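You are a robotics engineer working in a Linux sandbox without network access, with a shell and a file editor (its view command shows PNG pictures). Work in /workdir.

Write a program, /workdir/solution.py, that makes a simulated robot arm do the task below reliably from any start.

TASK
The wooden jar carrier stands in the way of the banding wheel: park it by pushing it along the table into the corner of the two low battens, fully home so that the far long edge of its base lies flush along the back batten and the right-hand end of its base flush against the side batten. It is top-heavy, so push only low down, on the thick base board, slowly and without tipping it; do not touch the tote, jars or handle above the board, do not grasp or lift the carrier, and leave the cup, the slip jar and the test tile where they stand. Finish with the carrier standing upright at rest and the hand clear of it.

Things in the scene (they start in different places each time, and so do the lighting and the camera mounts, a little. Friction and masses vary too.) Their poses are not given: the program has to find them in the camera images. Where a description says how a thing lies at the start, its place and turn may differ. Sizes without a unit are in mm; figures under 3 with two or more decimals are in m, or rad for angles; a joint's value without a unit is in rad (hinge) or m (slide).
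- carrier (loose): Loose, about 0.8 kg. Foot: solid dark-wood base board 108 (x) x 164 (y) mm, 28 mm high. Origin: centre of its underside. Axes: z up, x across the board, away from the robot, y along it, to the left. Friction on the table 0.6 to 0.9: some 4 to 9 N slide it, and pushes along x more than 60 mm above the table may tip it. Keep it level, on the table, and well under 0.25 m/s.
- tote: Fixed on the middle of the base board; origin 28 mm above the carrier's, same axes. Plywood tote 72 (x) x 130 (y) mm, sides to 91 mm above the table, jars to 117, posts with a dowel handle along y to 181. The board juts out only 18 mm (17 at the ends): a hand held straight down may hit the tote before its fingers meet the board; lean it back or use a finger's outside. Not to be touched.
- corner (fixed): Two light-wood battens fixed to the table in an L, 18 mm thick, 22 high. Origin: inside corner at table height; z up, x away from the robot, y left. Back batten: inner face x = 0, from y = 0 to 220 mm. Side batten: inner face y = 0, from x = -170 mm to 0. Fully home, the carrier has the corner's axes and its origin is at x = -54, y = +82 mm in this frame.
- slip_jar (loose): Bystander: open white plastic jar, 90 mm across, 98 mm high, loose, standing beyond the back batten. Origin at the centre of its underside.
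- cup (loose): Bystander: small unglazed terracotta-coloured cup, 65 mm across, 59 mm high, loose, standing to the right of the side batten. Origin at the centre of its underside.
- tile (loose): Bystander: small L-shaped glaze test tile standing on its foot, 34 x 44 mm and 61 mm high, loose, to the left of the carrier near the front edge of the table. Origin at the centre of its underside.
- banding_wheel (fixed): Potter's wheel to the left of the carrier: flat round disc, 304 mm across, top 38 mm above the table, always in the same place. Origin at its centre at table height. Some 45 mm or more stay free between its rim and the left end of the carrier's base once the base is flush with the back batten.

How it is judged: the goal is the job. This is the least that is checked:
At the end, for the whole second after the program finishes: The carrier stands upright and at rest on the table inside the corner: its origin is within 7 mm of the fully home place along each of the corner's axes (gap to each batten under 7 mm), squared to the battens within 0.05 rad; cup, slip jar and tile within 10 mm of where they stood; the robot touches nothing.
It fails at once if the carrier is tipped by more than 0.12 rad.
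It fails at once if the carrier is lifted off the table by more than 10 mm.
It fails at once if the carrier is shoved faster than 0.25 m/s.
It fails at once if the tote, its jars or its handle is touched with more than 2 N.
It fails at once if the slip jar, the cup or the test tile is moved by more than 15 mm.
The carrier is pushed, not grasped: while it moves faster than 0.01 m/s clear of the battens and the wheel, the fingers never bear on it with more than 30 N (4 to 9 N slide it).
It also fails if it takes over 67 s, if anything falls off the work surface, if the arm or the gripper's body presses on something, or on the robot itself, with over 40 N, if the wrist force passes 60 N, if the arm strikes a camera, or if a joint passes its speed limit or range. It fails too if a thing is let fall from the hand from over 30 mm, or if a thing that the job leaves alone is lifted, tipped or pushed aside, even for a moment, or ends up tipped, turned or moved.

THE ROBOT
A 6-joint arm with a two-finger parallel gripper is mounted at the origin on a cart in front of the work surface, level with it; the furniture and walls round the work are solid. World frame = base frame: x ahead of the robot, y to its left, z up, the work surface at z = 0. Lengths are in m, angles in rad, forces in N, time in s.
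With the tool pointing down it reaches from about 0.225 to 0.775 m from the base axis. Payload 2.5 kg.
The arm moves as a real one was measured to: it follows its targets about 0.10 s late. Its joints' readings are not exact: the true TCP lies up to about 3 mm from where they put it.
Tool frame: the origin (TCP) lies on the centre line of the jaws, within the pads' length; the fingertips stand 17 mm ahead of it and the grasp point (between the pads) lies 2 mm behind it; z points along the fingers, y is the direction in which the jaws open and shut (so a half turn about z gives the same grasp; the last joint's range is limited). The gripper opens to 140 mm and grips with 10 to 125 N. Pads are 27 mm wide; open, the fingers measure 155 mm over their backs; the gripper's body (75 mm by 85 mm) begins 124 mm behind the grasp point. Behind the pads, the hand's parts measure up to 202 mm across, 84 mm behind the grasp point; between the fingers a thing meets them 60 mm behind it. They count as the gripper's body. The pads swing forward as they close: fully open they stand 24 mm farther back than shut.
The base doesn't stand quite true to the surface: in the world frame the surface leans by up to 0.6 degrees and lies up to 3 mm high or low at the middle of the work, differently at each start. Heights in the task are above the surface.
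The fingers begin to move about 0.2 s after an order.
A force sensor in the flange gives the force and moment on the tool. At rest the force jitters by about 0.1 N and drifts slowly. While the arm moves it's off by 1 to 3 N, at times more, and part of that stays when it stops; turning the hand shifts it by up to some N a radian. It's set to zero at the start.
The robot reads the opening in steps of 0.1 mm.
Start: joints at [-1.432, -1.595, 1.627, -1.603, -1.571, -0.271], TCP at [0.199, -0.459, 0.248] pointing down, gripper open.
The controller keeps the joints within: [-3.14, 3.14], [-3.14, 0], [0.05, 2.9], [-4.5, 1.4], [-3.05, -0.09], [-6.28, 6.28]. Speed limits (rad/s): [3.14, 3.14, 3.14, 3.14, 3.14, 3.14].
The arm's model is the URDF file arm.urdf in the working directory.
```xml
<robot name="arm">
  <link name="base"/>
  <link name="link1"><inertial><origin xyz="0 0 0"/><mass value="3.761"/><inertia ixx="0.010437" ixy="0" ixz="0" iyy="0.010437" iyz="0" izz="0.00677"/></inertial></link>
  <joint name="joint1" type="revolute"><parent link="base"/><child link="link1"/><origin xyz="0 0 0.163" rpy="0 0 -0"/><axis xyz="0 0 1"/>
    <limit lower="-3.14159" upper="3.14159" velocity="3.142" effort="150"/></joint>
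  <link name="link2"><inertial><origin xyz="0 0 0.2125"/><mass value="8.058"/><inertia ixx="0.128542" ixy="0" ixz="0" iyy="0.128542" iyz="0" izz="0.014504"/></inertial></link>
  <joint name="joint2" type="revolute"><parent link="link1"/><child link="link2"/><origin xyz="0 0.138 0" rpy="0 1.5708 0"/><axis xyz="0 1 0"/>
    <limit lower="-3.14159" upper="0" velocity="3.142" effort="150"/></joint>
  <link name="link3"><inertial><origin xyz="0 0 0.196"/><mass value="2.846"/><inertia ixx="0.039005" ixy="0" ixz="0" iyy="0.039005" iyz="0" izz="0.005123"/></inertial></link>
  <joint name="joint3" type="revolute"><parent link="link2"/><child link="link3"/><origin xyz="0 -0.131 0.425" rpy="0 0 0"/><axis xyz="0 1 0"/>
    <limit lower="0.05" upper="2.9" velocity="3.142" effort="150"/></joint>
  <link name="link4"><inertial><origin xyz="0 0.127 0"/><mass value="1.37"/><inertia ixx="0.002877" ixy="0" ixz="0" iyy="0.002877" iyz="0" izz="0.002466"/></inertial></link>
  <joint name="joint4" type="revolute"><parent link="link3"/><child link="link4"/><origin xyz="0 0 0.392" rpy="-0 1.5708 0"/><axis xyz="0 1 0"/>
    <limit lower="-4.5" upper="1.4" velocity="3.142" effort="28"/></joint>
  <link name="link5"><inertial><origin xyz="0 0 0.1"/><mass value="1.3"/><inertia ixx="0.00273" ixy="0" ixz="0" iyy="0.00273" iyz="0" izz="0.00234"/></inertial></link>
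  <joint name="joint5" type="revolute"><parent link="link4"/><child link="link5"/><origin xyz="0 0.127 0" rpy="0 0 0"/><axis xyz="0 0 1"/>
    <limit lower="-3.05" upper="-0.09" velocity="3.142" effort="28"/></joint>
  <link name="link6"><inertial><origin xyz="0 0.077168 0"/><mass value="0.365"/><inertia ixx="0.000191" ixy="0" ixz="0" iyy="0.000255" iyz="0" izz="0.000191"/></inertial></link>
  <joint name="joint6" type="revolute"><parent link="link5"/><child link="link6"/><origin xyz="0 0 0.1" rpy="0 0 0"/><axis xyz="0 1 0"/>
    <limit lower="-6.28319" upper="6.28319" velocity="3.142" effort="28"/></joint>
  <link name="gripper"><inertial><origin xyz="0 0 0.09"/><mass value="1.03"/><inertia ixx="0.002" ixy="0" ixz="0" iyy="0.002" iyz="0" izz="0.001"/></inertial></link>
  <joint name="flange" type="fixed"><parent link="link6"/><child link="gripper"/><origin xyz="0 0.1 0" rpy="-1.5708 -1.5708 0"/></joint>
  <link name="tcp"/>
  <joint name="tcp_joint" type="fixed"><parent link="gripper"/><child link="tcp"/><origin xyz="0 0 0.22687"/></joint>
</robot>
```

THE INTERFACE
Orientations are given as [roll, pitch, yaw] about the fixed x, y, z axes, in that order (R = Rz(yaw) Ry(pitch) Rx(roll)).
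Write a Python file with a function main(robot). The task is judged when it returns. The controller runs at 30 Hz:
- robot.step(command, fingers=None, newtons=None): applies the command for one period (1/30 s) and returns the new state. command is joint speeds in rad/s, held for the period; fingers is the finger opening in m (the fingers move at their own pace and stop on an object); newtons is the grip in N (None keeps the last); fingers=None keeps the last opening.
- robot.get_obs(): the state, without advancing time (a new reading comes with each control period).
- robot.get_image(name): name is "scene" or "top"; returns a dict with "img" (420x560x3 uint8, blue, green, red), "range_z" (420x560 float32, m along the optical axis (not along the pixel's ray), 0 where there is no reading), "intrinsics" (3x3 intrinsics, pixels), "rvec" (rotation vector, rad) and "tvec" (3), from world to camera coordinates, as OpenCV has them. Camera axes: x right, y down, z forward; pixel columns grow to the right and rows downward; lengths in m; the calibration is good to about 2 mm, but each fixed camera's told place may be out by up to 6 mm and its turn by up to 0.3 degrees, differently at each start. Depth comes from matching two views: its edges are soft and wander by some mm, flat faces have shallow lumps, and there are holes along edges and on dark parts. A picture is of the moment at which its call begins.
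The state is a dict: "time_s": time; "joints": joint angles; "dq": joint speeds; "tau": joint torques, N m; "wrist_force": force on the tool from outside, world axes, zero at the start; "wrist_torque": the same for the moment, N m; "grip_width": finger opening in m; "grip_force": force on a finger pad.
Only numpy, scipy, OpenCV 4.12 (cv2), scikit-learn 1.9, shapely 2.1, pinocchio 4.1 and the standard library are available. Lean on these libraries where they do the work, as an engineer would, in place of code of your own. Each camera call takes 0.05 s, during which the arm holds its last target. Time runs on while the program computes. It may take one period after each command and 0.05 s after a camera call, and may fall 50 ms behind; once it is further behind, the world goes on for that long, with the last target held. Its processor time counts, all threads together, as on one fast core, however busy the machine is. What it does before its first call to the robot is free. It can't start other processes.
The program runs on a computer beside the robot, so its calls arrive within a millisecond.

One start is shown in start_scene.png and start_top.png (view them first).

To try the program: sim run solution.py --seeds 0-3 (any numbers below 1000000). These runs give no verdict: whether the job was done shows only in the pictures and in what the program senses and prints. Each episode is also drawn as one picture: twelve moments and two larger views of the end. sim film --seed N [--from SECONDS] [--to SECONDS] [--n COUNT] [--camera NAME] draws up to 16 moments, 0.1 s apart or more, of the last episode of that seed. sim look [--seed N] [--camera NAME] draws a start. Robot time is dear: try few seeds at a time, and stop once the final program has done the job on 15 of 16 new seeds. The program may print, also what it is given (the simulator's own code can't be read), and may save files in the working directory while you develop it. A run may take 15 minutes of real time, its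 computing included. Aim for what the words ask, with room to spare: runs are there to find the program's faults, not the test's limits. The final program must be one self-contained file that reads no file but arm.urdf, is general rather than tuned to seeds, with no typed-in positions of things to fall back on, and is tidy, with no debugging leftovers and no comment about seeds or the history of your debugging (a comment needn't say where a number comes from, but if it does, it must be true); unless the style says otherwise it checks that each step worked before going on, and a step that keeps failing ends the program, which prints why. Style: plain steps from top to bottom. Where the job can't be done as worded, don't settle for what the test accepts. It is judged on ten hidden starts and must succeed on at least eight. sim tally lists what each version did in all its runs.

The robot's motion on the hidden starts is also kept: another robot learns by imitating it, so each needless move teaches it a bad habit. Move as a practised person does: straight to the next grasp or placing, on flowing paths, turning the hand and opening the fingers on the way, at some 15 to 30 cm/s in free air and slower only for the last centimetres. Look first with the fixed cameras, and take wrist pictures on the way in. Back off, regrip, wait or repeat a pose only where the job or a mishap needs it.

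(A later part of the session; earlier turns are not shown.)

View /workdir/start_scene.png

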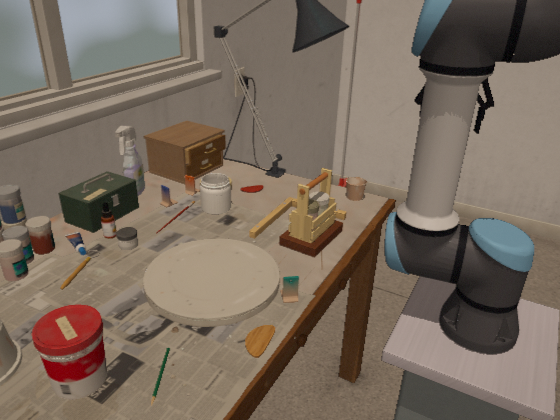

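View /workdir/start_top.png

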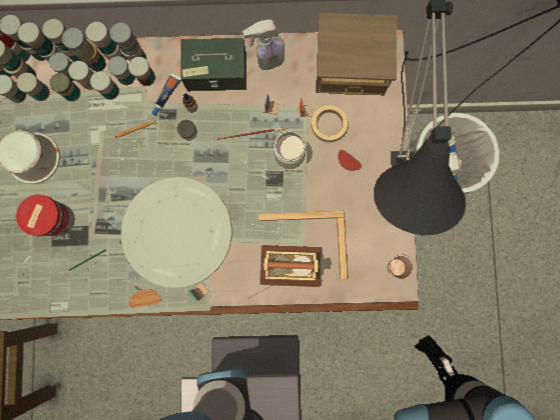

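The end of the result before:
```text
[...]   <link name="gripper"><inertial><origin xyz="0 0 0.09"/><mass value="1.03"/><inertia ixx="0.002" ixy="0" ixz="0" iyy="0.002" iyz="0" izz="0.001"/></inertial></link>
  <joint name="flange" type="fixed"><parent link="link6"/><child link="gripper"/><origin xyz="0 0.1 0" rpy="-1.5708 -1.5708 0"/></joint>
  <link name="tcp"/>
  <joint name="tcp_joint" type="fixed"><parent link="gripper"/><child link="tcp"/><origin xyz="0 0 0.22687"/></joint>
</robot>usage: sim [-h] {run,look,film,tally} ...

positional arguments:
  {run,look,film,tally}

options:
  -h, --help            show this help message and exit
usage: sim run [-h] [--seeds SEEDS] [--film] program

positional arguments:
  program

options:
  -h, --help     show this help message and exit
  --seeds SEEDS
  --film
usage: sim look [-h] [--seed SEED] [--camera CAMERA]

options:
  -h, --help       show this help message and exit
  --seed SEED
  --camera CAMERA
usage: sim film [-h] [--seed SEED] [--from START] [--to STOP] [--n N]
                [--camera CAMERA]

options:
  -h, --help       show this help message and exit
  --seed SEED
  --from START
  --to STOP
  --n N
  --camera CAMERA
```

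```bash
cd /workdir; mkdir -p dev data; cat > dev/grab.py <<'E'
import numpy as np, os, pickle
def main(robot):
    d={'obs':robot.get_obs()}
    d['top']=[robot.get_image('top') for _ in range(2)]
    d['scene']=[robot.get_image('scene') for _ in range(2)]
    n=len(os.listdir('data'))
    import zlib
    name='data/%d.pkl'%zlib.crc32(d['top'][0]['tvec'].tobytes())
    pickle.dump(d,open(name,'wb'))
    print(name,d['obs'],d['top'][0]['intrinsics'],d['top'][0]['tvec'],d['scene'][0]['intrinsics'])
E
time sim run dev/grab.py --seeds 0-7; ls data pics; sim tally
```

```text
seed 0: ran (1.5 s)
  peaks (forces smoothed over 0.04 s; joint_speed as a share of its limit): {'wrist_N': 0.03, 'joint_speed': 0.0}
  printed:
    data/167116254.pkl {'time_s': 0.0, 'joints': array([-1.432296, -1.5945  ,  1.6272  , -1.6035  , -1.5708  , -0.271308]), 'dq': array([ 1.35105172e-03, -9.81806663e-04, -2.82580937e-03, -1.31781825e-03,
           -2.63067032e-03, -2.01902775e-05]), 'tau': array([-9.53796550e-02, -2.22430718e+01, -2.37245195e+01, -2.65347771e+00,
           -3.07366218e-03,  2.08665644e-03]), 'wrist_force': array([0., 0., 0.]), 'wrist_torque': array([-3.80336586e-05, -5.35145728e-04,  3.23715216e-04]), 'grip_force': 0.0, 'grip_width': 0.140014} [[482.05408394   0.         281.1570376 ]
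     [  0.         482.05408394 214.51376039]
     [  0.           0.           1.        ]] [-0.13027006  0.58559838  1.30855555] [[476.89620761   0.         272.77999945]
     [  0.         476.89620761 212.38895876]
     [  0.           0.           1.        ]]
seed 1: ran (1.5 s)
  peaks (forces smoothed over 0.04 s; joint_speed as a share of its limit): {'wrist_N': 0.03, 'joint_speed': 0.0}
  printed:
    data/2046687548.pkl {'time_s': 0.0, 'joints': array([-1.432296, -1.5945  ,  1.6272  , -1.6035  , -1.5708  , -0.271296]), 'dq': array([-0.00063513,  0.00080323, -0.00252454, -0.00027157,  0.00338389,
            0.00232037]), 'tau': array([ 1.87024403e-01, -2.24627459e+01, -2.37087474e+01, -2.64308120e+00,
            1.96804518e-02,  4.80495204e-03]), 'wrist_force': array([0., 0., 0.]), 'wrist_torque': array([0.00620264, 0.00413486, 0.00233722]), 'grip_force': 0.0, 'grip_width': 0.140014} [[482.05408394   0.         281.1570376 ]
     [  0.         482.05408394 214.51376039]
     [  0.           0.           1.        ]] [-0.13555842  0.55569676  1.31835098] [[476.89620761   0.         272.77999945]
     [  0.         476.89620761 212.38895876]
     [  0.           0.           1.        ]]
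seed 2: ran (1.5 s)
  peaks (forces smoothed over 0.04 s; joint_speed as a share of its limit): {'wrist_N': 0.02, 'joint_speed': 0.0}
  printed:
    data/2787627256.pkl {'time_s': 0.0, 'joints': array([-1.432296, -1.5945  ,  1.6272  , -1.6035  , -1.5708  , -0.271296]), 'dq': array([-0.00054024, -0.00117182,  0.00170595,  0.00121192,  0.00149275,
           -0.00234714]), 'tau': array([-1.60764908e-01, -2.22066282e+01, -2.37265216e+01, -2.65524055e+00,
           -6.82288494e-03, -3.69366481e-03]), 'wrist_force': array([0., 0., 0.]), 'wrist_torque': array([-9.52176118e-05,  9.01108557e-04,  6.79520062e-04]), 'grip_force': 0.0, 'grip_width': 0.140014} [[482.05408394   0.         281.1570376 ]
     [  0.         482.05408394 214.51376039]
     [  0.           0.           1.        ]] [-0.12404808  0.57384462  1.33251164] [[476.89620761   0.         272.77999945]
     [  0.         476.89620761 212.38895876]
     [  0.           0.           1.        ]]
seed 3: ran (1.5 s)
  peaks (forces smoothed over 0.04 s; joint_speed as a share of its limit): {'wrist_N': 0.02, 'joint_speed': 0.0}
  printed:
    data/2626305835.pkl {'time_s': 0.0, 'joints': array([-1.432296, -1.5945  ,  1.6272  , -1.6035  , -1.5708  , -0.271296]), 'dq': array([-0.00118968,  0.00184592, -0.00069574,  0.00251012, -0.0011476 ,
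           -0.00196338]), 'tau': array([-2.50716363e-01, -2.24343586e+01, -2.37135973e+01, -2.63962329e+00,
           -1.86986174e-02, -7.85294027e-04]), 'wrist_force': array([0., 0., 0.]), 'wrist_torque': array([-0.004883  ,  0.00076481,  0.00372243]), 'grip_force': 0.0, 'grip_width': 0.140014} [[482.05408394   0.         281.1570376 ]
     [  0.         482.05408394 214.51376039]
     [  0.           0.           1.        ]] [-0.13464315  0.56737264  1.32683007] [[476.89620761   0.         272.77999945]
     [  0.         476.89620761 212.38895876]
     [  0.           0.           1.        ]]
seed 4: ran (1.5 s)
  peaks (forces smoothed over 0.04 s; joint_speed as a share of its limit): {'wrist_N': 0.03, 'joint_speed': 0.0}
  printed:
    data/333380797.pkl {'time_s': 0.0, 'joints': array([-1.432296, -1.5945  ,  1.6272  , -1.6035  , -1.5708  , -0.271296]), 'dq': array([-0.00012808,  0.00056469, -0.00117131, -0.00084768, -0.00154591,
            0.0007388 ]), 'tau': array([ 1.59153299e-01, -2.25385274e+01, -2.37089410e+01, -2.63902783e+00,
            5.32035370e-03, -2.87323259e-03]), 'wrist_force': array([0., 0., 0.]), 'wrist_torque': array([ 0.00086621, -0.00162009,  0.00758124]), 'grip_force': 0.0, 'grip_width': 0.140014} [[482.05408394   0.         281.1570376 ]
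     [  0.         482.05408394 214.51376039]
     [  0.           0.           1.        ]] [-0.13147121  0.59448629  1.3007663 ] [[476.89620761   0.         272.77999945]
     [  0.         476.89620761 212.38895876]
     [  0.           0.           1.        ]]
seed 5: ran (1.5 s)
  peaks (forces smoothed over 0.04 s; joint_speed as a share of its limit): {'wrist_N': 0.02, 'joint_speed': 0.0}
  printed:
    data/3306942438.pkl {'time_s': 0.0, 'joints': array([-1.432296, -1.5945  ,  1.6272  , -1.6035  , -1.5708  , -0.271308]), 'dq': array([ 0.0008651 ,  0.00345483, -0.00198936, -0.00253146,  0.00068076,
           -0.00046717]), 'tau': array([-1.53390913e-01, -2.21383244e+01, -2.37382718e+01, -2.65474454e+00,
           -9.36440823e-03,  2.46872212e-03]), 'wrist_force': array([0., 0., 0.]), 'wrist_torque': array([-0.00729611, -0.00256612, -0.00062246]), 'grip_force': 0.0, 'grip_width': 0.140014} [[482.05408394   0.         281.1570376 ]
     [  0.         482.05408394 214.51376039]
     [  0.           0.           1.        ]] [-0.13299776  0.57762369  1.32502314] [[476.89620761   0.         272.77999945]
     [  0.         476.89620761 212.38895876]
     [  0.           0.           1.        ]]
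seed 6: ran (1.5 s)
  peaks (forces smoothed over 0.04 s; joint_speed as a share of its limit): {'wrist_N': 0.04, 'joint_speed': 0.0}
  printed:
    data/1367202420.pkl {'time_s': 0.0, 'joints': array([-1.432296, -1.5945  ,  1.6272  , -1.6035  , -1.5708  , -0.271296]), 'dq': array([-0.00169858,  0.00268106,  0.00036658, -0.00161255, -0.00058043,
            0.00089224]), 'tau': array([ 1.16853102e-01, -2.23808975e+01, -2.37171239e+01, -2.64103783e+00,
            1.65976314e-02,  2.35889046e-03]), 'wrist_force': array([0., 0., 0.]), 'wrist_torque': array([ 0.00090243, -0.00488268,  0.00336678]), 'grip_force': 0.0, 'grip_width': 0.140014} [[482.05408394   0.         281.1570376 ]
     [  0.         482.05408394 214.51376039]
     [  0.           0.           1.        ]] [-0.1646146   0.56093024  1.34064394] [[476.89620761   0.         272.77999945]
     [  0.         476.89620761 212.38895876]
     [  0.           0.           1.        ]]
seed 7: ran (1.5 s)
  peaks (forces smoothed over 0.04 s; joint_speed as a share of its limit): {'wrist_N': 0.02, 'joint_speed': 0.0}
  printed:
    data/938651779.pkl {'time_s': 0.0, 'joints': array([-1.432296, -1.5945  ,  1.6272  , -1.6035  , -1.5708  , -0.271308]), 'dq': array([-2.27840505e-04,  4.78744828e-04, -1.25484501e-04,  9.50872886e-05,
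            2.39151348e-03, -1.81424967e-03]), 'tau': array([-2.43072876e-01, -2.21721734e+01, -2.37337326e+01, -2.64540437e+00,
           -1.65260982e-02, -7.20366708e-03]), 'wrist_force': array([0., 0., 0.]), 'wrist_torque': array([ 0.00575387, -0.00200555, -0.00531257]), 'grip_force': 0.0, 'grip_width': 0.140014} [[482.05408394   0.         281.1570376 ]
     [  0.         482.05408394 214.51376039]
     [  0.           0.           1.        ]] [-0.15638126  0.5648191   1.3035014 ] [[476.89620761   0.         272.77999945]
     [  0.         476.89620761 212.38895876]
     [  0.           0.           1.        ]]
8 run
data:
1367202420.pkl
167116254.pkl
2046687548.pkl
2626305835.pkl
2787627256.pkl
3306942438.pkl
333380797.pkl
938651779.pkl

pics:
version 1, dev/grab.py: 8 runs, on seeds 0-7; peak wrist force 0 N, highest fall 0 mm, largest shift of a thing to be left alone 0 mm
The program as it stands hasn't run.

real	0m15.586s
user	0m0.029s
sys	0m0.000s
```

```bash
cd /workdir; cat > dev/view.py <<'E'
import numpy as np, cv2, pickle
names=[167116254,2046687548,2787627256,2626305835,333380797,3306942438,1367202420,938651779]
D=[pickle.load(open(f'data/{n}.pkl','rb')) for n in names]
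def cloud(im):
    K=im['intrinsics'];z=im['range_z'];v,u=np.indices(z.shape)
    P=np.stack([(u-K[0,2])/K[0,0]*z,(v-K[1,2])/K[1,1]*z,z],-1)
    R=cv2.Rodrigues(np.asarray(im['rvec'],float))[0]
    return (P-np.ravel(im['tvec']))@R, z>0
if __name__=='__main__':
    rows=[]
    for d in D:
        im=d['top'][0]; R=cv2.Rodrigues(im['rvec'])[0]; print(-R.T@im['tvec'], -cv2.Rodrigues(d['scene'][0]['rvec'])[0].T@d['scene'][0]['tvec'])
        rows.append(cv2.resize(im['img'][150:330,170:430],None,fx=2,fy=2,interpolation=cv2.INTER_CUBIC))
    cv2.imwrite('pics/tops.png',np.vstack([np.hstack(rows[i:i+2]) for i in range(0,8,2)]))
    o=[]
    for cam,sl in (('top',np.s_[170:320,220:420]),('scene',np.s_[140:290,200:400])):
        im=D[0][cam][0];P,ok=cloud(im)
        h=cv2.applyColorMap(np.clip((P[...,2]+.01)/.07*255,0,255).astype(np.uint8),cv2.COLORMAP_TURBO);h[~ok]=0
        o.append(np.hstack([cv2.resize(x[sl],None,fx=4,fy=4,interpolation=cv2.INTER_NEAREST) for x in (im['img'],h)]))
    cv2.imwrite('pics/d.png',np.vstack(o))
E
python3 dev/view.py
```

View /workdir/pics/tops.png

View /workdir/pics/d.png

```text
[ 0.44906532 -0.13417614  1.3610843 ] [-0.00671508  0.85269394  0.65678645]
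[ 0.45981914 -0.13654958  1.35467518] [0.01475035 0.87507616 0.65507254]
[ 0.43244579 -0.15440618  1.38181845] [-0.01265456  0.85145779  0.66234188]
[ 0.43647077 -0.14920278  1.37395427] [-0.00847339  0.86581516  0.65611287]
[ 0.4587374  -0.13669935  1.3540919 ] [0.00852169 0.87971213 0.67727812]
[ 0.4254727  -0.15075814  1.37959009] [1.94484247e-04 8.78377954e-01 6.57766456e-01]
[ 0.44285422 -0.16002913  1.38467963] [0.01573739 0.88302665 0.68197602]
[ 0.44359474 -0.1393368   1.35144389] [-0.02380061  0.85773068  0.65217754]
```

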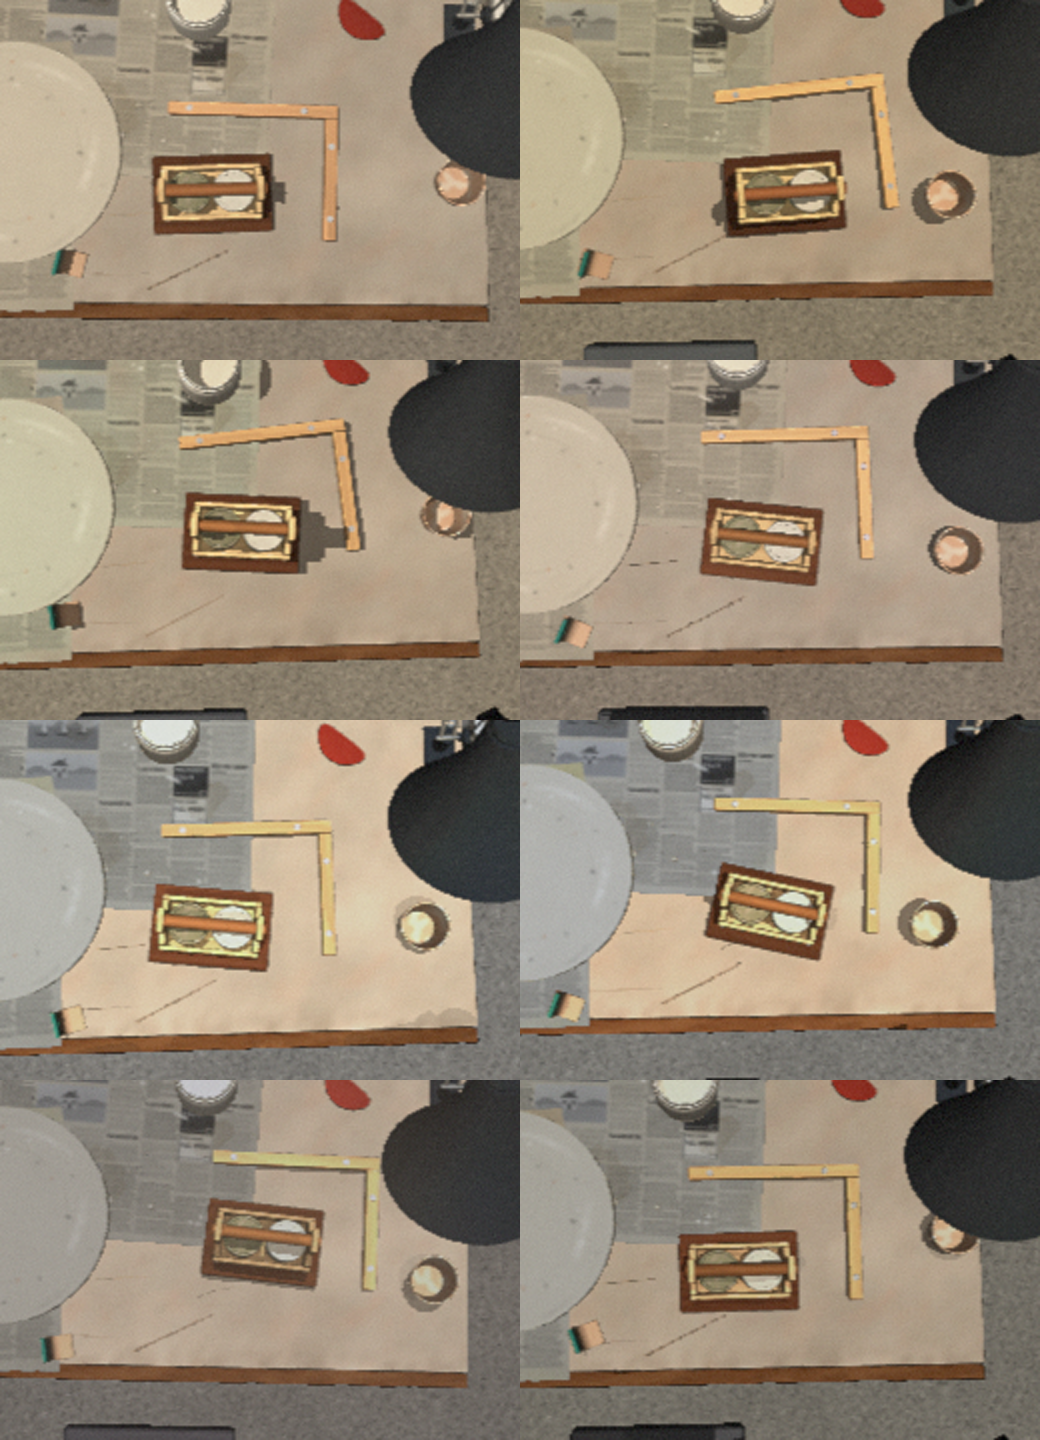

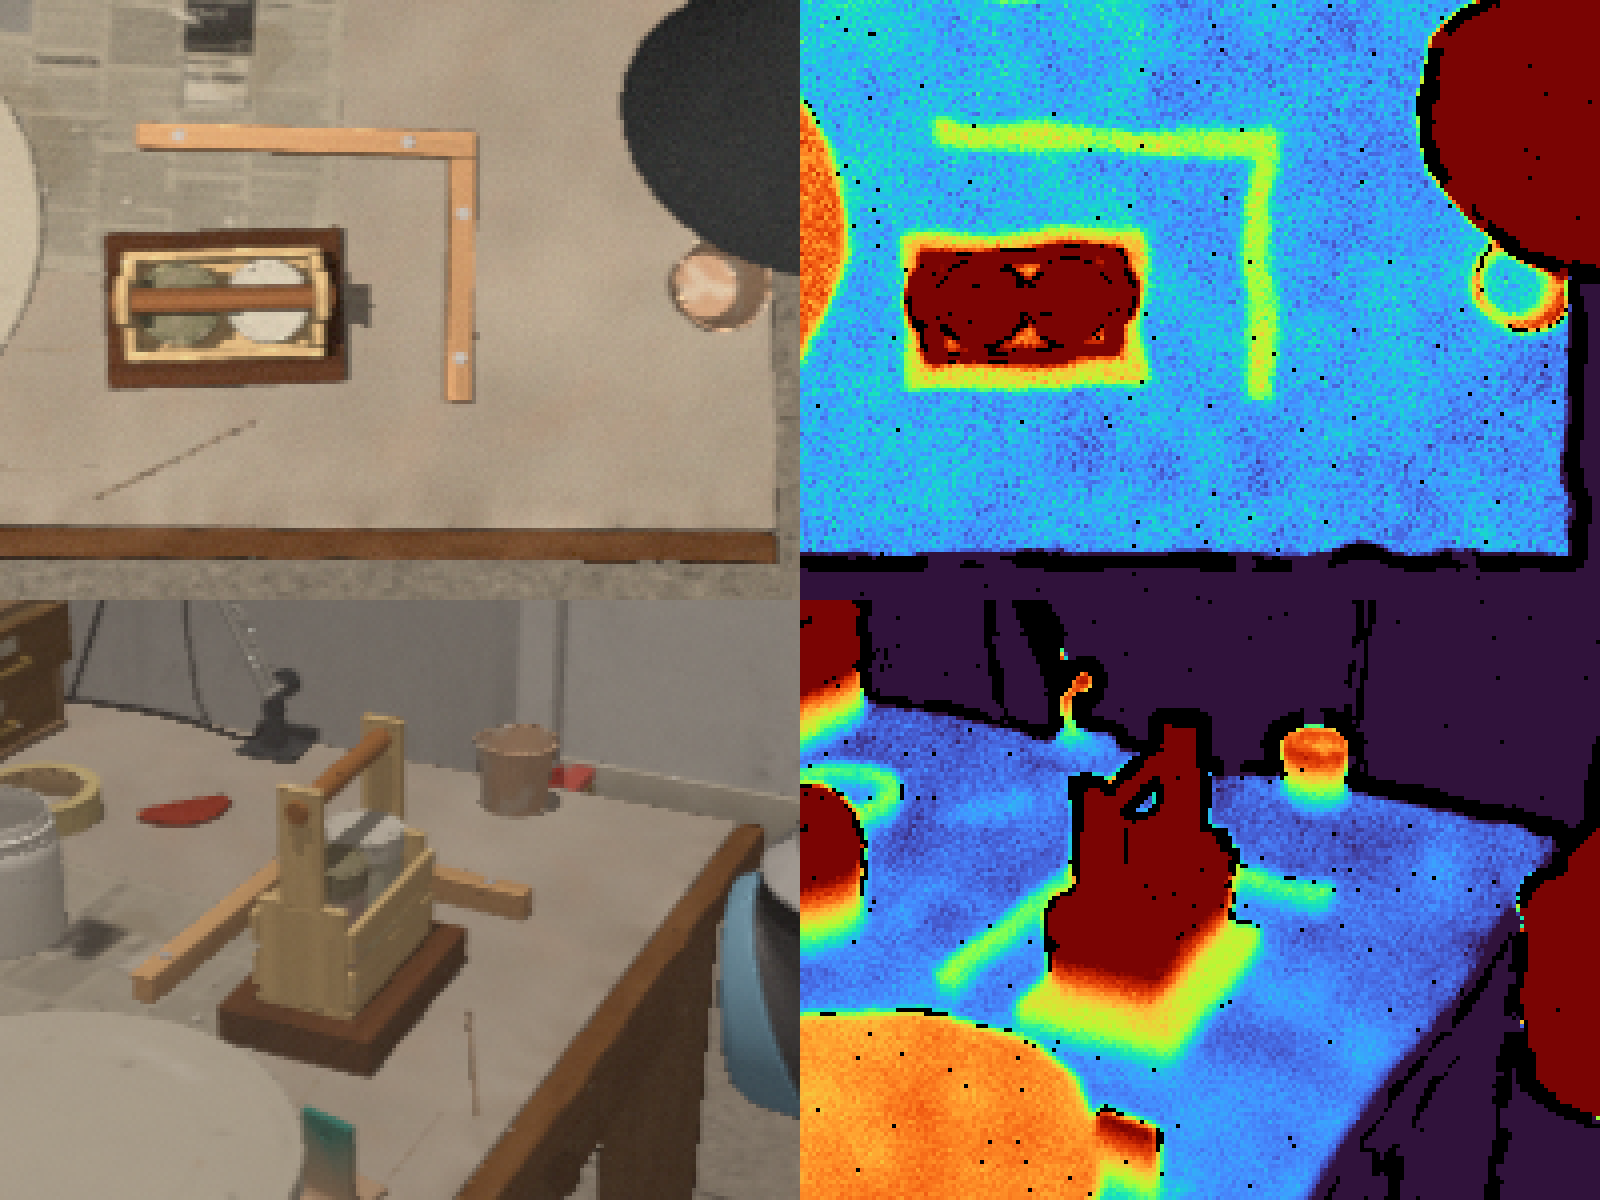

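```bash
cd /workdir; cat > dev/per.py <<'E'
import numpy as np, cv2
from scipy.optimize import minimize
from shapely import box, Point, union_all
from shapely.geometry.polygon import orient
from shapely.affinity import rotate

BOARD_X, BOARD_Y, BOARD_H = 0.054, 0.082, 0.028      # half sizes and height
BOARD = box(-BOARD_X, -BOARD_Y, BOARD_X, BOARD_Y)
TOTE = box(-0.036, -0.065, 0.036, 0.065)
BATTENS = union_all([box(0, -0.018, 0.018, 0.220), box(-0.170, -0.018, 0, 0)])
BATTEN_H = 0.022
WHEEL_R, WHEEL_H = 0.152, 0.038
WHEEL = Point(0, 0).buffer(WHEEL_R)

def rot2(a):
    return np.array([[np.cos(a), -np.sin(a)], [np.sin(a), np.cos(a)]])

class View:
    CELL = 0.004
    def __init__(self, shot, plane=None):
        self.K = np.asarray(shot["intrinsics"], float)
        self.R = cv2.Rodrigues(np.asarray(shot["rvec"], float))[0]
        self.t = np.ravel(shot["tvec"])
        self.eye = -self.R.T @ self.t
        self.colour = cv2.GaussianBlur(np.log(shot["img"].astype(np.float32) + 10), (0, 0), 0.6)
        depth = shot["range_z"]
        v, u = np.indices(depth.shape)
        rays = np.stack([u, v, np.ones_like(u)], -1) @ np.linalg.inv(self.K).T
        pts = (rays * depth[..., None] - self.t) @ self.R
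        pts[depth <= 0] = np.nan
        near = pts[::3, ::3].reshape(-1, 3)
        near = near[(np.hypot(near[:, 0], near[:, 1]) < 0.775) & (near[:, 0] > 0.225)]
        A = np.c_[near[:, :2], np.ones(len(near))]
        self.plane = np.zeros(3)
        for band in (0.025, 0.012, 0.007, 0.005):
            flat = np.abs(near[:, 2] - A @ self.plane) < band
            self.plane = np.linalg.lstsq(A[flat], near[flat, 2], rcond=None)[0]
        self.height = (pts[..., 2] - pts[..., :2] @ self.plane[:2] - self.plane[2]).astype(np.float32)

    def sample(self, image, xy, h, mode=cv2.INTER_LINEAR):
        z = xy @ self.plane[:2] + self.plane[2] + h
        p = (np.dstack([xy, z]) @ self.R.T + self.t) @ self.K.T
        return cv2.remap(image, (p[..., :2] / p[..., 2:]).astype(np.float32), None, mode)

    def search(self, layers, yaws):
        xy = np.stack(np.meshgrid(np.arange(0.15, 0.85, self.CELL), np.arange(-0.6, 0.6, self.CELL)), -1)
        maps = []
        for shape, h, low, high in layers:
            seen = self.sample(self.height, xy, h, cv2.INTER_NEAREST)
            maps.append(((seen > low) & (seen < high)).astype(np.float32))
        best = (-1, None)
        for yaw in yaws:
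            score = 0
            for (shape, *_), occupied in zip(layers, maps):
                outline = np.array(shape.exterior.coords) @ rot2(yaw).T / self.CELL
                anchor = np.ceil(-outline.min(0)).astype(int) + 6
                inside = np.zeros((np.ceil(outline.max(0)).astype(int) + anchor + 7)[::-1], np.float32)
                cv2.fillPoly(inside, [np.round(outline + anchor).astype(np.int32)], 1)
                rim = cv2.dilate(inside, np.ones((9, 9))) - inside
                kernel = inside / inside.sum() - rim / rim.sum()
                score = score + cv2.filter2D(occupied, -1, kernel, anchor=tuple(map(int, anchor)), borderType=cv2.BORDER_CONSTANT) / len(layers)
            i = np.unravel_index(np.argmax(score), score.shape)
            if score[i] > best[0]:
                best = (score[i], np.r_[xy[i], yaw])
        return best

    def fit(self, shape, top, guess, span, dark=False):
        ring = np.array(orient(shape).segmentize(0.008).exterior.coords)
        mid, d = (ring[1:] + ring[:-1]) / 2, np.diff(ring, axis=0)
        normal = np.c_[d[:, 1], -d[:, 0]] / np.linalg.norm(d, axis=1)[:, None]
        R = rot2(guess[2])
        facing = np.sum((self.eye[:2] - guess[:2] - mid @ R.T) * (normal @ R.T), 1) > 0
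        h = np.where(facing, 0.0 if dark else top/2, top)
        def contrast(poses):
            c, s = np.cos(poses[:, 2:]), np.sin(poses[:, 2:])
            def look(p):
                xy = np.dstack([poses[:, :1] + c * p[:, 0] - s * p[:, 1], poses[:, 1:2] + s * p[:, 0] + c * p[:, 1]])
                return self.sample(self.colour, xy, h)
            step = look(mid + 0.002 * normal) - look(mid - 0.002 * normal)
            if dark:
                return np.clip(step.mean(2), -0.2, 0.8).mean(1)
            return np.minimum(np.linalg.norm(step - step.mean(2, keepdims=True), axis=2), 0.3).mean(1)
        pose, span = np.array(guess, float), np.array(span, float)
        grid = np.stack(np.meshgrid(*[np.linspace(-1, 1, 7)] * 3), -1).reshape(-1, 3)
        for _ in range(4):
            poses = pose + grid * span
            score = contrast(poses)
            pose, span = poses[np.argmax(score)], span / 2.5
        return score.max(), pose
E
cat > dev/t1.py <<'E'
import sys,time; sys.path.insert(0,'dev')
from per import *; from view import D
np.set_printoptions(precision=4,suppress=True,linewidth=200)
rows=[]
for d in D:
  for k in (0,1):
    t=time.process_time()
    V=View(d['top'][k]); t1=time.process_time()
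    yaws=np.arange(-.6,.61,.05)
    s1,c0=V.search([(BATTENS,BATTEN_H,.011,.034)],yaws); q1,c=V.fit(BATTENS,BATTEN_H,c0,[.008,.008,.05])
    s2,b0=V.search([(BOARD,BOARD_H,.014,.2),(TOTE,.091,.06,.2)],yaws); q2,b=V.fit(BOARD,BOARD_H,b0,[.008,.008,.08],True)
    s3,w0=V.search([(WHEEL,WHEEL_H,.025,.05)],[0]); q3,w=V.fit(WHEEL,WHEEL_H,w0,[.008,.008,0])
    rel=rot2(-c[2])@(b[:2]-c[:2])+[.054,-.082]
    print('%.2f %.2f'%(t1-t,time.process_time()-t),np.array([s1,s2,s3,q1,q2]).round(2),'c',c,(c-c0)*1e3//1,'b',b,(b-b0)*1e3//1,'w',w0[:2],w[:2],'rel',rel,'%.3f'%(b[2]-c[2]),'z%.4f'%(V.plane@[.45,-.15,1]))
  S=View(d['scene'][0]); s,bb=S.fit(BOARD,BOARD_H,b,[.012,.012,.05],True); print('   scene',s,bb-b,S.plane@[.45,-.15,1], S.search([(WHEEL,WHEEL_H,.025,.05)],[0]))
  im=cv2.resize(d['top'][1]['img'],None,fx=4,fy=4,interpolation=cv2.INTER_CUBIC)
  for sh,h,p in((BATTENS,BATTEN_H,c),(BOARD,BOARD_H,b),(WHEEL,WHEEL_H,w)):
    xy=np.array(sh.exterior.coords)@rot2(p[2]).T+p[:2]; P=(np.c_[xy,xy@V.plane[:2]+V.plane[2]+h]@V.R.T+V.t)@V.K.T
    cv2.polylines(im,[((P[:,:2]/P[:,2:]+.5)*4-.5).round().astype(np.int32)],True,(255,0,0),1)
  rows.append(im[700:1220,800:1560])
cv2.imwrite('pics/fit.png',np.vstack([np.hstack(rows[i:i+2]) for i in range(0,8,2)]))
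E
python3 dev/t1.py
```

View /workdir/pics/fit.png

```text
0.03 0.29 [0.78 0.77 0.94 0.17 0.5 ] c [ 0.6029 -0.2708 -0.0272] [ 0.  1. 22.] b [ 0.4969 -0.1149  0.0348] [-2. -3. 34.] w [0.554 0.16 ] [0.5553 0.1631] rel [-0.0562  0.071 ] 0.062 z0.0062
0.01 0.28 [0.79 0.75 0.94 0.17 0.5 ] c [ 0.6031 -0.2707 -0.0249] [ 5.  1. 25.] b [ 0.4971 -0.1149  0.0323] [ -1.   1. -18.] w [0.554 0.16 ] [0.5552 0.1629] rel [-0.0558  0.071 ] 0.057 z0.0058
   scene 0.2510819 [-0.0107 -0.0007  0.0053] 0.0014812522266343603 (np.float32(0.8757871), array([0.538, 0.172, 0.   ]))
0.01 0.28 [0.79 0.78 0.95 0.17 0.52] c [ 0.6092 -0.326   0.0883] [ -1.  -3. -12.] b [ 0.4635 -0.2005  0.0598] [-3.  3.  9.] w [0.546 0.168] [0.546  0.1707] rel [-0.0801  0.0559] -0.028 z0.0017
0.01 0.27 [0.78 0.77 0.94 0.17 0.52] c [ 0.6092 -0.326   0.0883] [ -1.  -3. -12.] b [ 0.4636 -0.2004  0.0581] [-3.  3.  8.] w [0.546 0.168] [0.5458 0.1705] rel [-0.08   0.056] -0.030 z0.0018
   scene 0.28409967 [ 0.01   -0.0119  0.0232] -0.00712372878596724 (np.float32(0.88678557), array([0.55 , 0.168, 0.   ]))
0.01 0.28 [0.76 0.78 0.94 0.18 0.48] c [ 0.6481 -0.2995  0.0836] [  2.   0. -17.] b [ 0.5079 -0.1656 -0.0733] [  1.   2. -24.] w [0.554 0.164] [0.5557 0.1646] rel [-0.0745  0.0632] -0.157 z0.0040
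0.01 0.28 [0.74 0.8  0.94 0.18 0.48] c [ 0.6482 -0.2995  0.0855] [  2.   0. -15.] b [ 0.5079 -0.1655 -0.0733] [ 1.  2. 26.] w [0.554 0.164] [0.556  0.1646] rel [-0.0744  0.0635] -0.159 z0.0039
   scene 0.291611 [-0.0034  0.0011  0.0161] -0.010422759010033584 (np.float32(0.886196), array([0.542, 0.176, 0.   ]))
0.02 0.29 [0.73 0.81 0.95 0.15 0.44] c [ 0.6361 -0.3021  0.0159] [ 2.  1. 15.] b [ 0.4926 -0.1668 -0.1135] [-2.  1. 36.] w [0.55  0.156] [0.5496 0.1578] rel [-0.0873  0.0556] -0.129 z0.0022
0.01 0.27 [0.73 0.81 0.95 0.15 0.44] c [ 0.6362 -0.3018  0.018 ] [ 2.  2. 17.] b [ 0.4926 -0.1669 -0.1152] [-2.  1. 34.] w [0.55  0.156] [0.5497 0.1576] rel [-0.0872  0.0554] -0.133 z0.0023
   scene 0.3156982 [ 0.0064  0.0034 -0.0105] -0.001937205376567705 (np.float32(0.89302564), array([0.546, 0.172, 0.   ]))
0.01 0.26 [0.72 0.75 0.95 0.15 0.45] c [ 0.6104 -0.2851 -0.0067] [ 0. -2. -7.] b [ 0.4838 -0.1304 -0.1169] [-3.  1. 33.] w [0.546 0.164] [0.5471 0.1671] rel [-0.0737  0.0718] -0.110 z-0.0040
0.01 0.25 [0.81 0.79 0.94 0.15 0.46] c [ 0.6103 -0.2851 -0.0071] [ 0. -2. -8.] b [ 0.4838 -0.1305 -0.1151] [ -3.  -3. -16.] w [0.546 0.164] [0.5472 0.1671] rel [-0.0736  0.0717] -0.108 z-0.0042
   scene 0.23959062 [ 0.0059 -0.0013  0.0121] 0.006394522655242714 (np.float32(0.90926296), array([0.542, 0.176, 0.   ]))
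0.01 0.26 [0.8  0.78 0.95 0.14 0.53] c [ 0.6247 -0.3225 -0.0439] [2. 1. 6.] b [ 0.4884 -0.1804 -0.2298] [ 2. -1. 70.] w [0.55 0.16] [0.5513 0.1645] rel [-0.0884  0.054 ] -0.186 z-0.0018
0.01 0.25 [0.82 0.82 0.94 0.14 0.53] c [ 0.6245 -0.3225 -0.046 ] [2. 1. 4.] b [ 0.4882 -0.1804 -0.2324] [ 2.  3. 67.] w [0.55 0.16] [0.5515 0.1641] rel [-0.0886  0.0537] -0.186 z-0.0017
   scene 0.34310842 [ 0.0107 -0.0025  0.0196] 7.290874070558161e-05 (np.float32(0.88842964), array([0.55 , 0.172, 0.   ]))
0.01 0.26 [0.75 0.77 0.95 0.11 0.35] c [ 0.6262 -0.354  -0.0248] [ 4.  5. 25.] b [ 0.5189 -0.2077 -0.0925] [  0.   0. -43.] w [0.55 0.16] [0.5506 0.1627] rel [-0.0569  0.0616] -0.068 z0.0048
0.01 0.27 [0.74 0.8  0.95 0.11 0.34] c [ 0.6265 -0.354  -0.0227] [ -4.  -3. -23.] b [ 0.5189 -0.2077 -0.091 ] [  0.   0. -41.] w [0.55 0.16] [0.5509 0.1625] rel [-0.0569  0.0618] -0.068 z0.0049
   scene 0.1883685 [0.0064 0.003  0.0021] 0.0062991659885306295 (np.float32(0.9326604), array([0.55 , 0.176, 0.   ]))
0.01 0.26 [0.74 0.77 0.95 0.17 0.47] c [ 0.6069 -0.3091  0.004 ] [0. 2. 3.] b [ 0.4774 -0.1576  0.016 ] [-1.  2. 15.] w [0.55 0.16] [0.55   0.1652] rel [-0.0749  0.07  ] 0.012 z-0.0006
0.01 0.26 [0.75 0.73 0.96 0.17 0.48] c [ 0.6068 -0.309   0.0039] [ 0. -1.  3.] b [ 0.4775 -0.1578  0.016 ] [ 3. -2. 15.] w [0.55 0.16] [0.5503 0.1651] rel [-0.0747  0.0697] 0.012 z-0.0001
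   scene 0.27740085 [-0.0053  0.0017 -0.0135] -0.002322880220052247 (np.float32(0.9097951), array([0.538, 0.172, 0.   ]))
```

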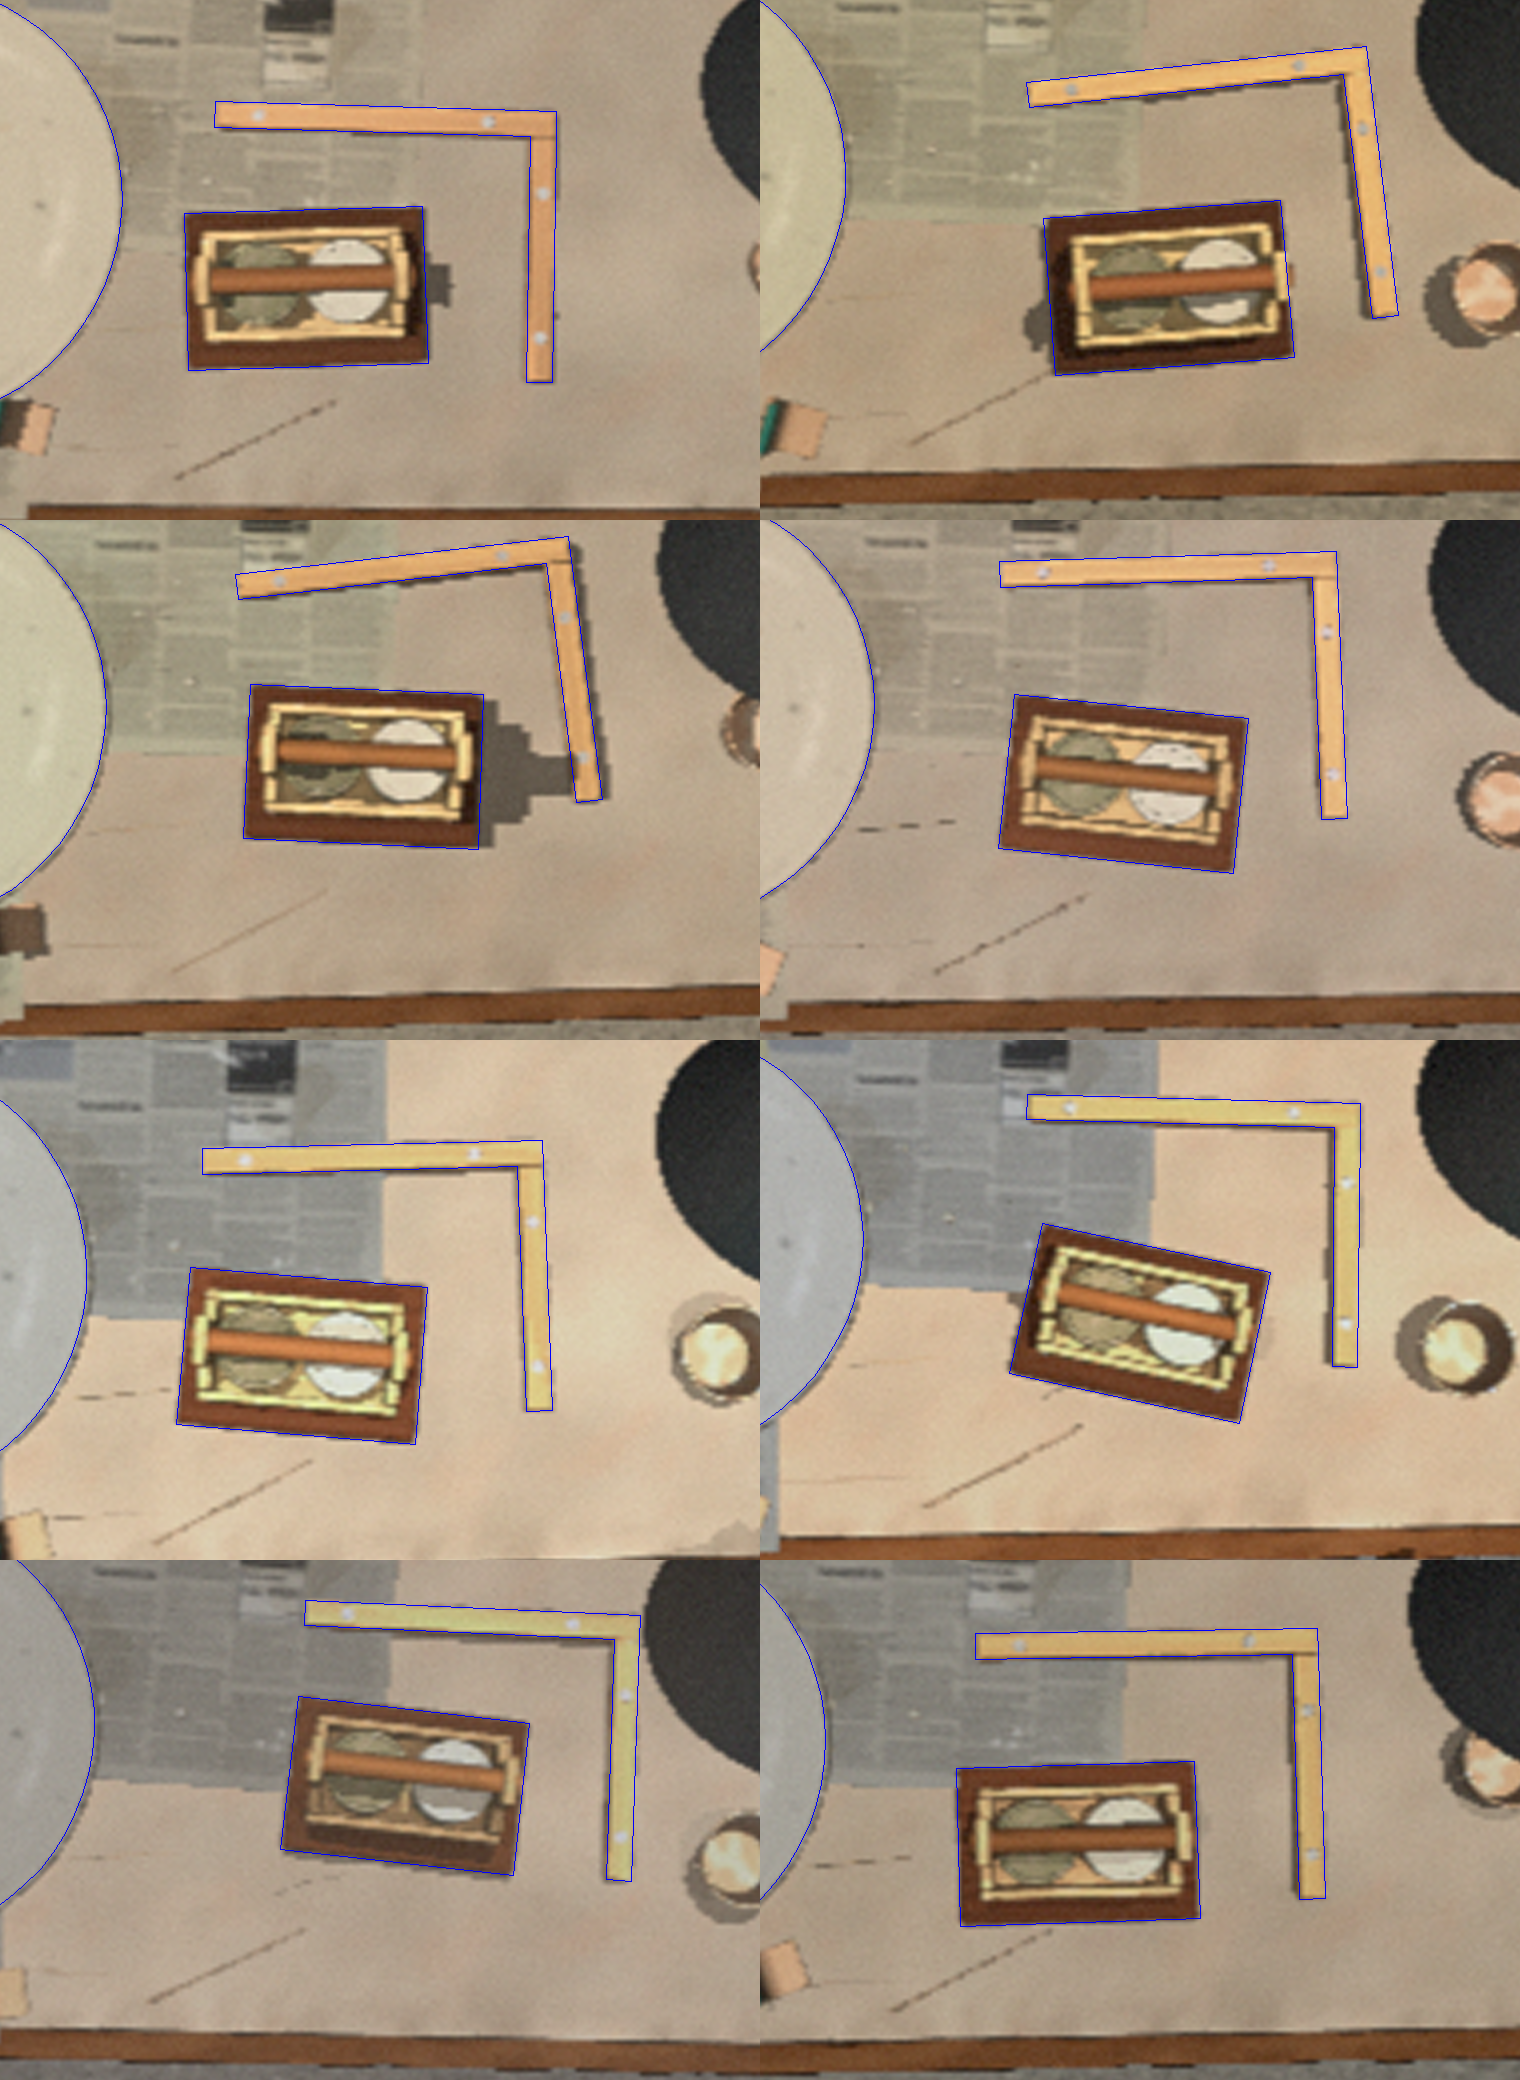

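```bash
cd /workdir; cat > dev/probe.py <<'E'
import numpy as np, pinocchio as pin
np.set_printoptions(precision=4,suppress=True,linewidth=200)
m=pin.buildModelFromUrdf('arm.urdf'); d=m.createData(); f=m.getFrameId('tcp')
def fk(q):
    pin.framesForwardKinematics(m,d,q); return d.oMf[f].copy()
def main(robot):
    o=robot.get_obs(); q=np.array(o['joints']); T0=fk(q); print(T0)
    def go(p,R,w):
        nonlocal q,o
        n=q.copy()
        for _ in range(3):
            T=fk(n); J=pin.computeFrameJacobian(m,d,n,f,pin.LOCAL_WORLD_ALIGNED)
            n+=np.linalg.solve(J,np.r_[p-T.translation,pin.log3(R@T.rotation.T)])
        o=robot.step((n-q)*30,fingers=w,newtons=60); q=n
    R=T0.rotation; p=np.array([.40,-.27,.03]); 
    for s in np.linspace(0,1,60):
        s=s*s*(3-2*s); go(T0.translation+(p-T0.translation)*np.array([s,s,s*s]),R,.065)
    for w in (.065,0):
        for _ in range(30): go(p,R,w)
        b=o['wrist_force'].copy(); print(w,o['grip_width'],b,fk(o['joints']).translation-p)
        pp=p.copy()
        while o['wrist_force'][2]-b[2]<6 and pp[2]>0:
            pp[2]-=.008/30; go(pp,R,w)
            if o['wrist_force'][2]-b[2]>1.5: print(pp[2],fk(o['joints']).translation[2],o['wrist_force']-b)
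        for _ in range(8): go(pp,R,w); print(' h',fk(o['joints']).translation[2],o['wrist_force']-b)
        for s in np.linspace(0,1,10): go(pp+(p-pp)*s,R,w)
E
sim run dev/probe.py --seeds 0
```

```text
seed 0: stopped at 2.02 s: the force at the wrist passed 60 N (2.02 s)
  peaks (forces smoothed over 0.04 s; joint_speed as a share of its limit): {'wrist_N': 63.46, 'joint_speed': 0.19}
  printed:
      R =
        0.398437    -0.917196 -7.51419e-06
       -0.917196    -0.398437  1.66738e-06
    -4.52324e-06  6.22764e-06           -1
      p =   0.19922 -0.458606  0.248193
seed 0 drawn, picture: /workdir/pics/film_9_0.png
1 run
```

View /workdir/pics/film_9_0.png

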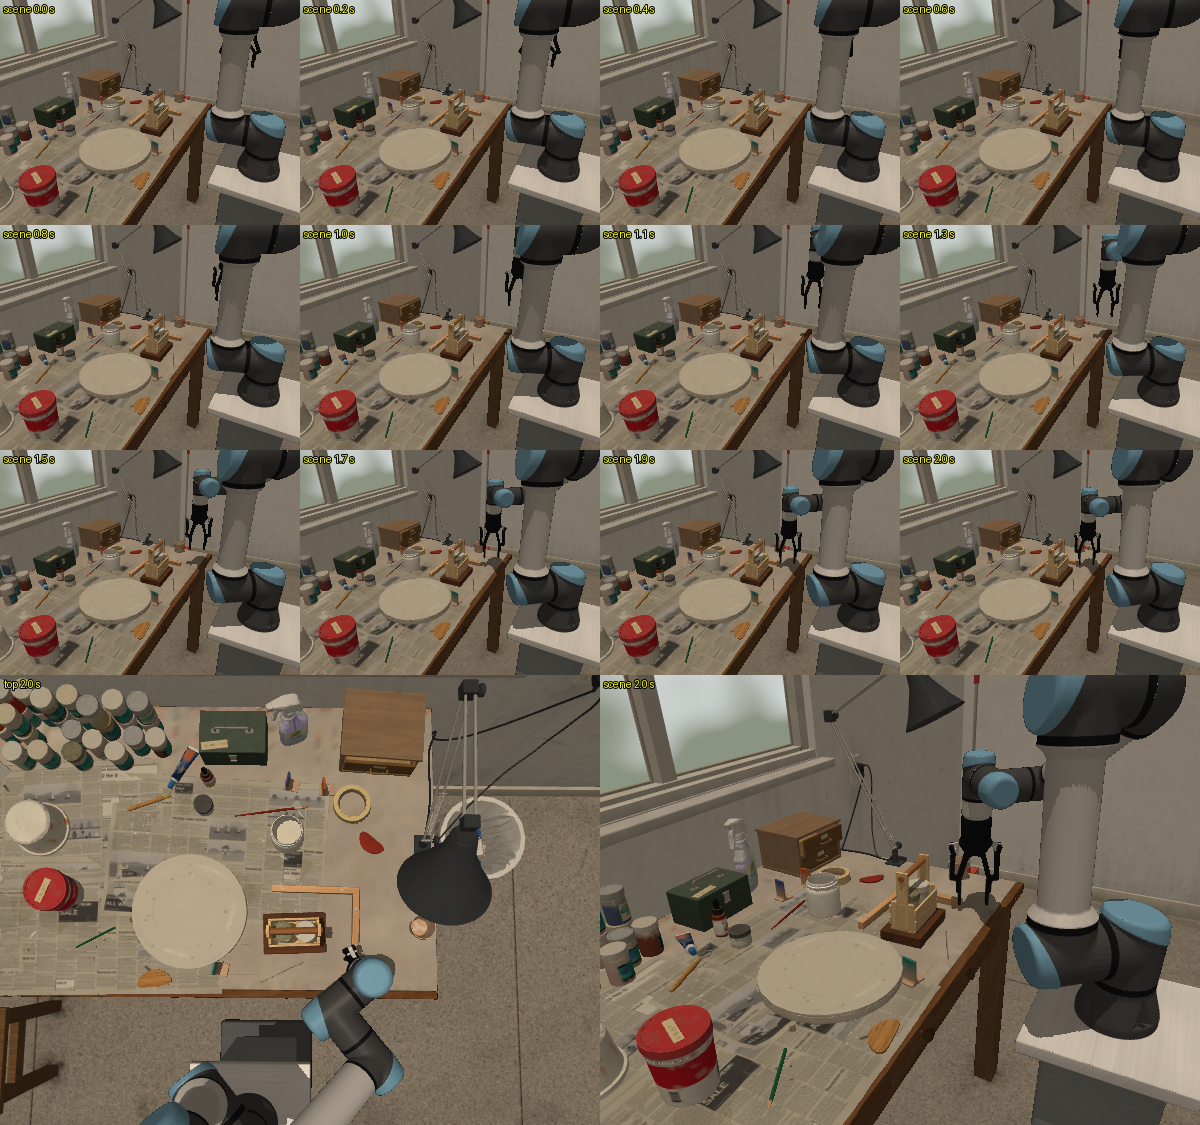

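```bash
cd /workdir; sed -i 's/p=np.array(\[.40,-.27,.03\])/p=np.array([.385,-.19,.032])/' dev/probe.py; sim run dev/probe.py --seeds 0
```

```text
seed 0: ran (10.4 s)
  peaks (forces smoothed over 0.04 s; joint_speed as a share of its limit): {'wrist_N': 30.72, 'joint_speed': 0.2}
  printed:
      R =
        0.398437    -0.917196 -7.51419e-06
       -0.917196    -0.398437  1.66738e-06
    -4.52324e-06  6.22764e-06           -1
      p =   0.19922 -0.458606  0.248193
    
    0.065 0.064938 [-0.238  -0.2238 -0.2578] [-0. -0. -0.]
    0.014666666666666765 0.015470789800494544 [-1.6042  0.9507  7.1039]
     h 0.015367050192415743 [-5.0431  3.9662 15.4833]
     h 0.015320081241459782 [-7.145   5.4742 21.3687]
     h 0.01531015140192743 [-7.7792  6.0518 22.7986]
     h 0.015312536591342352 [-8.0842  6.4717 22.8525]
     h 0.01530518500466821 [-8.3175  6.2638 23.2095]
     h 0.015311261131351617 [-7.9921  6.3869 23.0936]
     h 0.015308831336572737 [-8.3966  6.5324 22.7671]
     h 0.015314931778323992 [-8.2786  6.5338 22.6954]
    0 0.0 [ 0.0386 -0.0574 -0.3879] [-0. -0. -0.]
    0.018133333333333418 0.018980602404062963 [-3.4617  3.6872 13.9069]
     h 0.018920981535402392 [-6.8419  6.5438 23.0115]
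     h 0.018897129821300873 [-8.4102  7.9257 27.3814]
     h 0.01889795475199746 [-9.1338  8.2892 28.6644]
     h 0.01889037180026204 [-9.274   8.3507 28.5293]
     h 0.018897577413701294 [-9.4898  8.2459 28.7636]
     h 0.018892583889411674 [-9.3318  8.515  28.7227]
     h 0.018901086069270046 [-9.2538  8.4354 28.7529]
     h 0.018897388426753314 [-9.4547  8.4452 28.5685]
seed 0 drawn, picture: /workdir/pics/film_10_0.png
1 run
```

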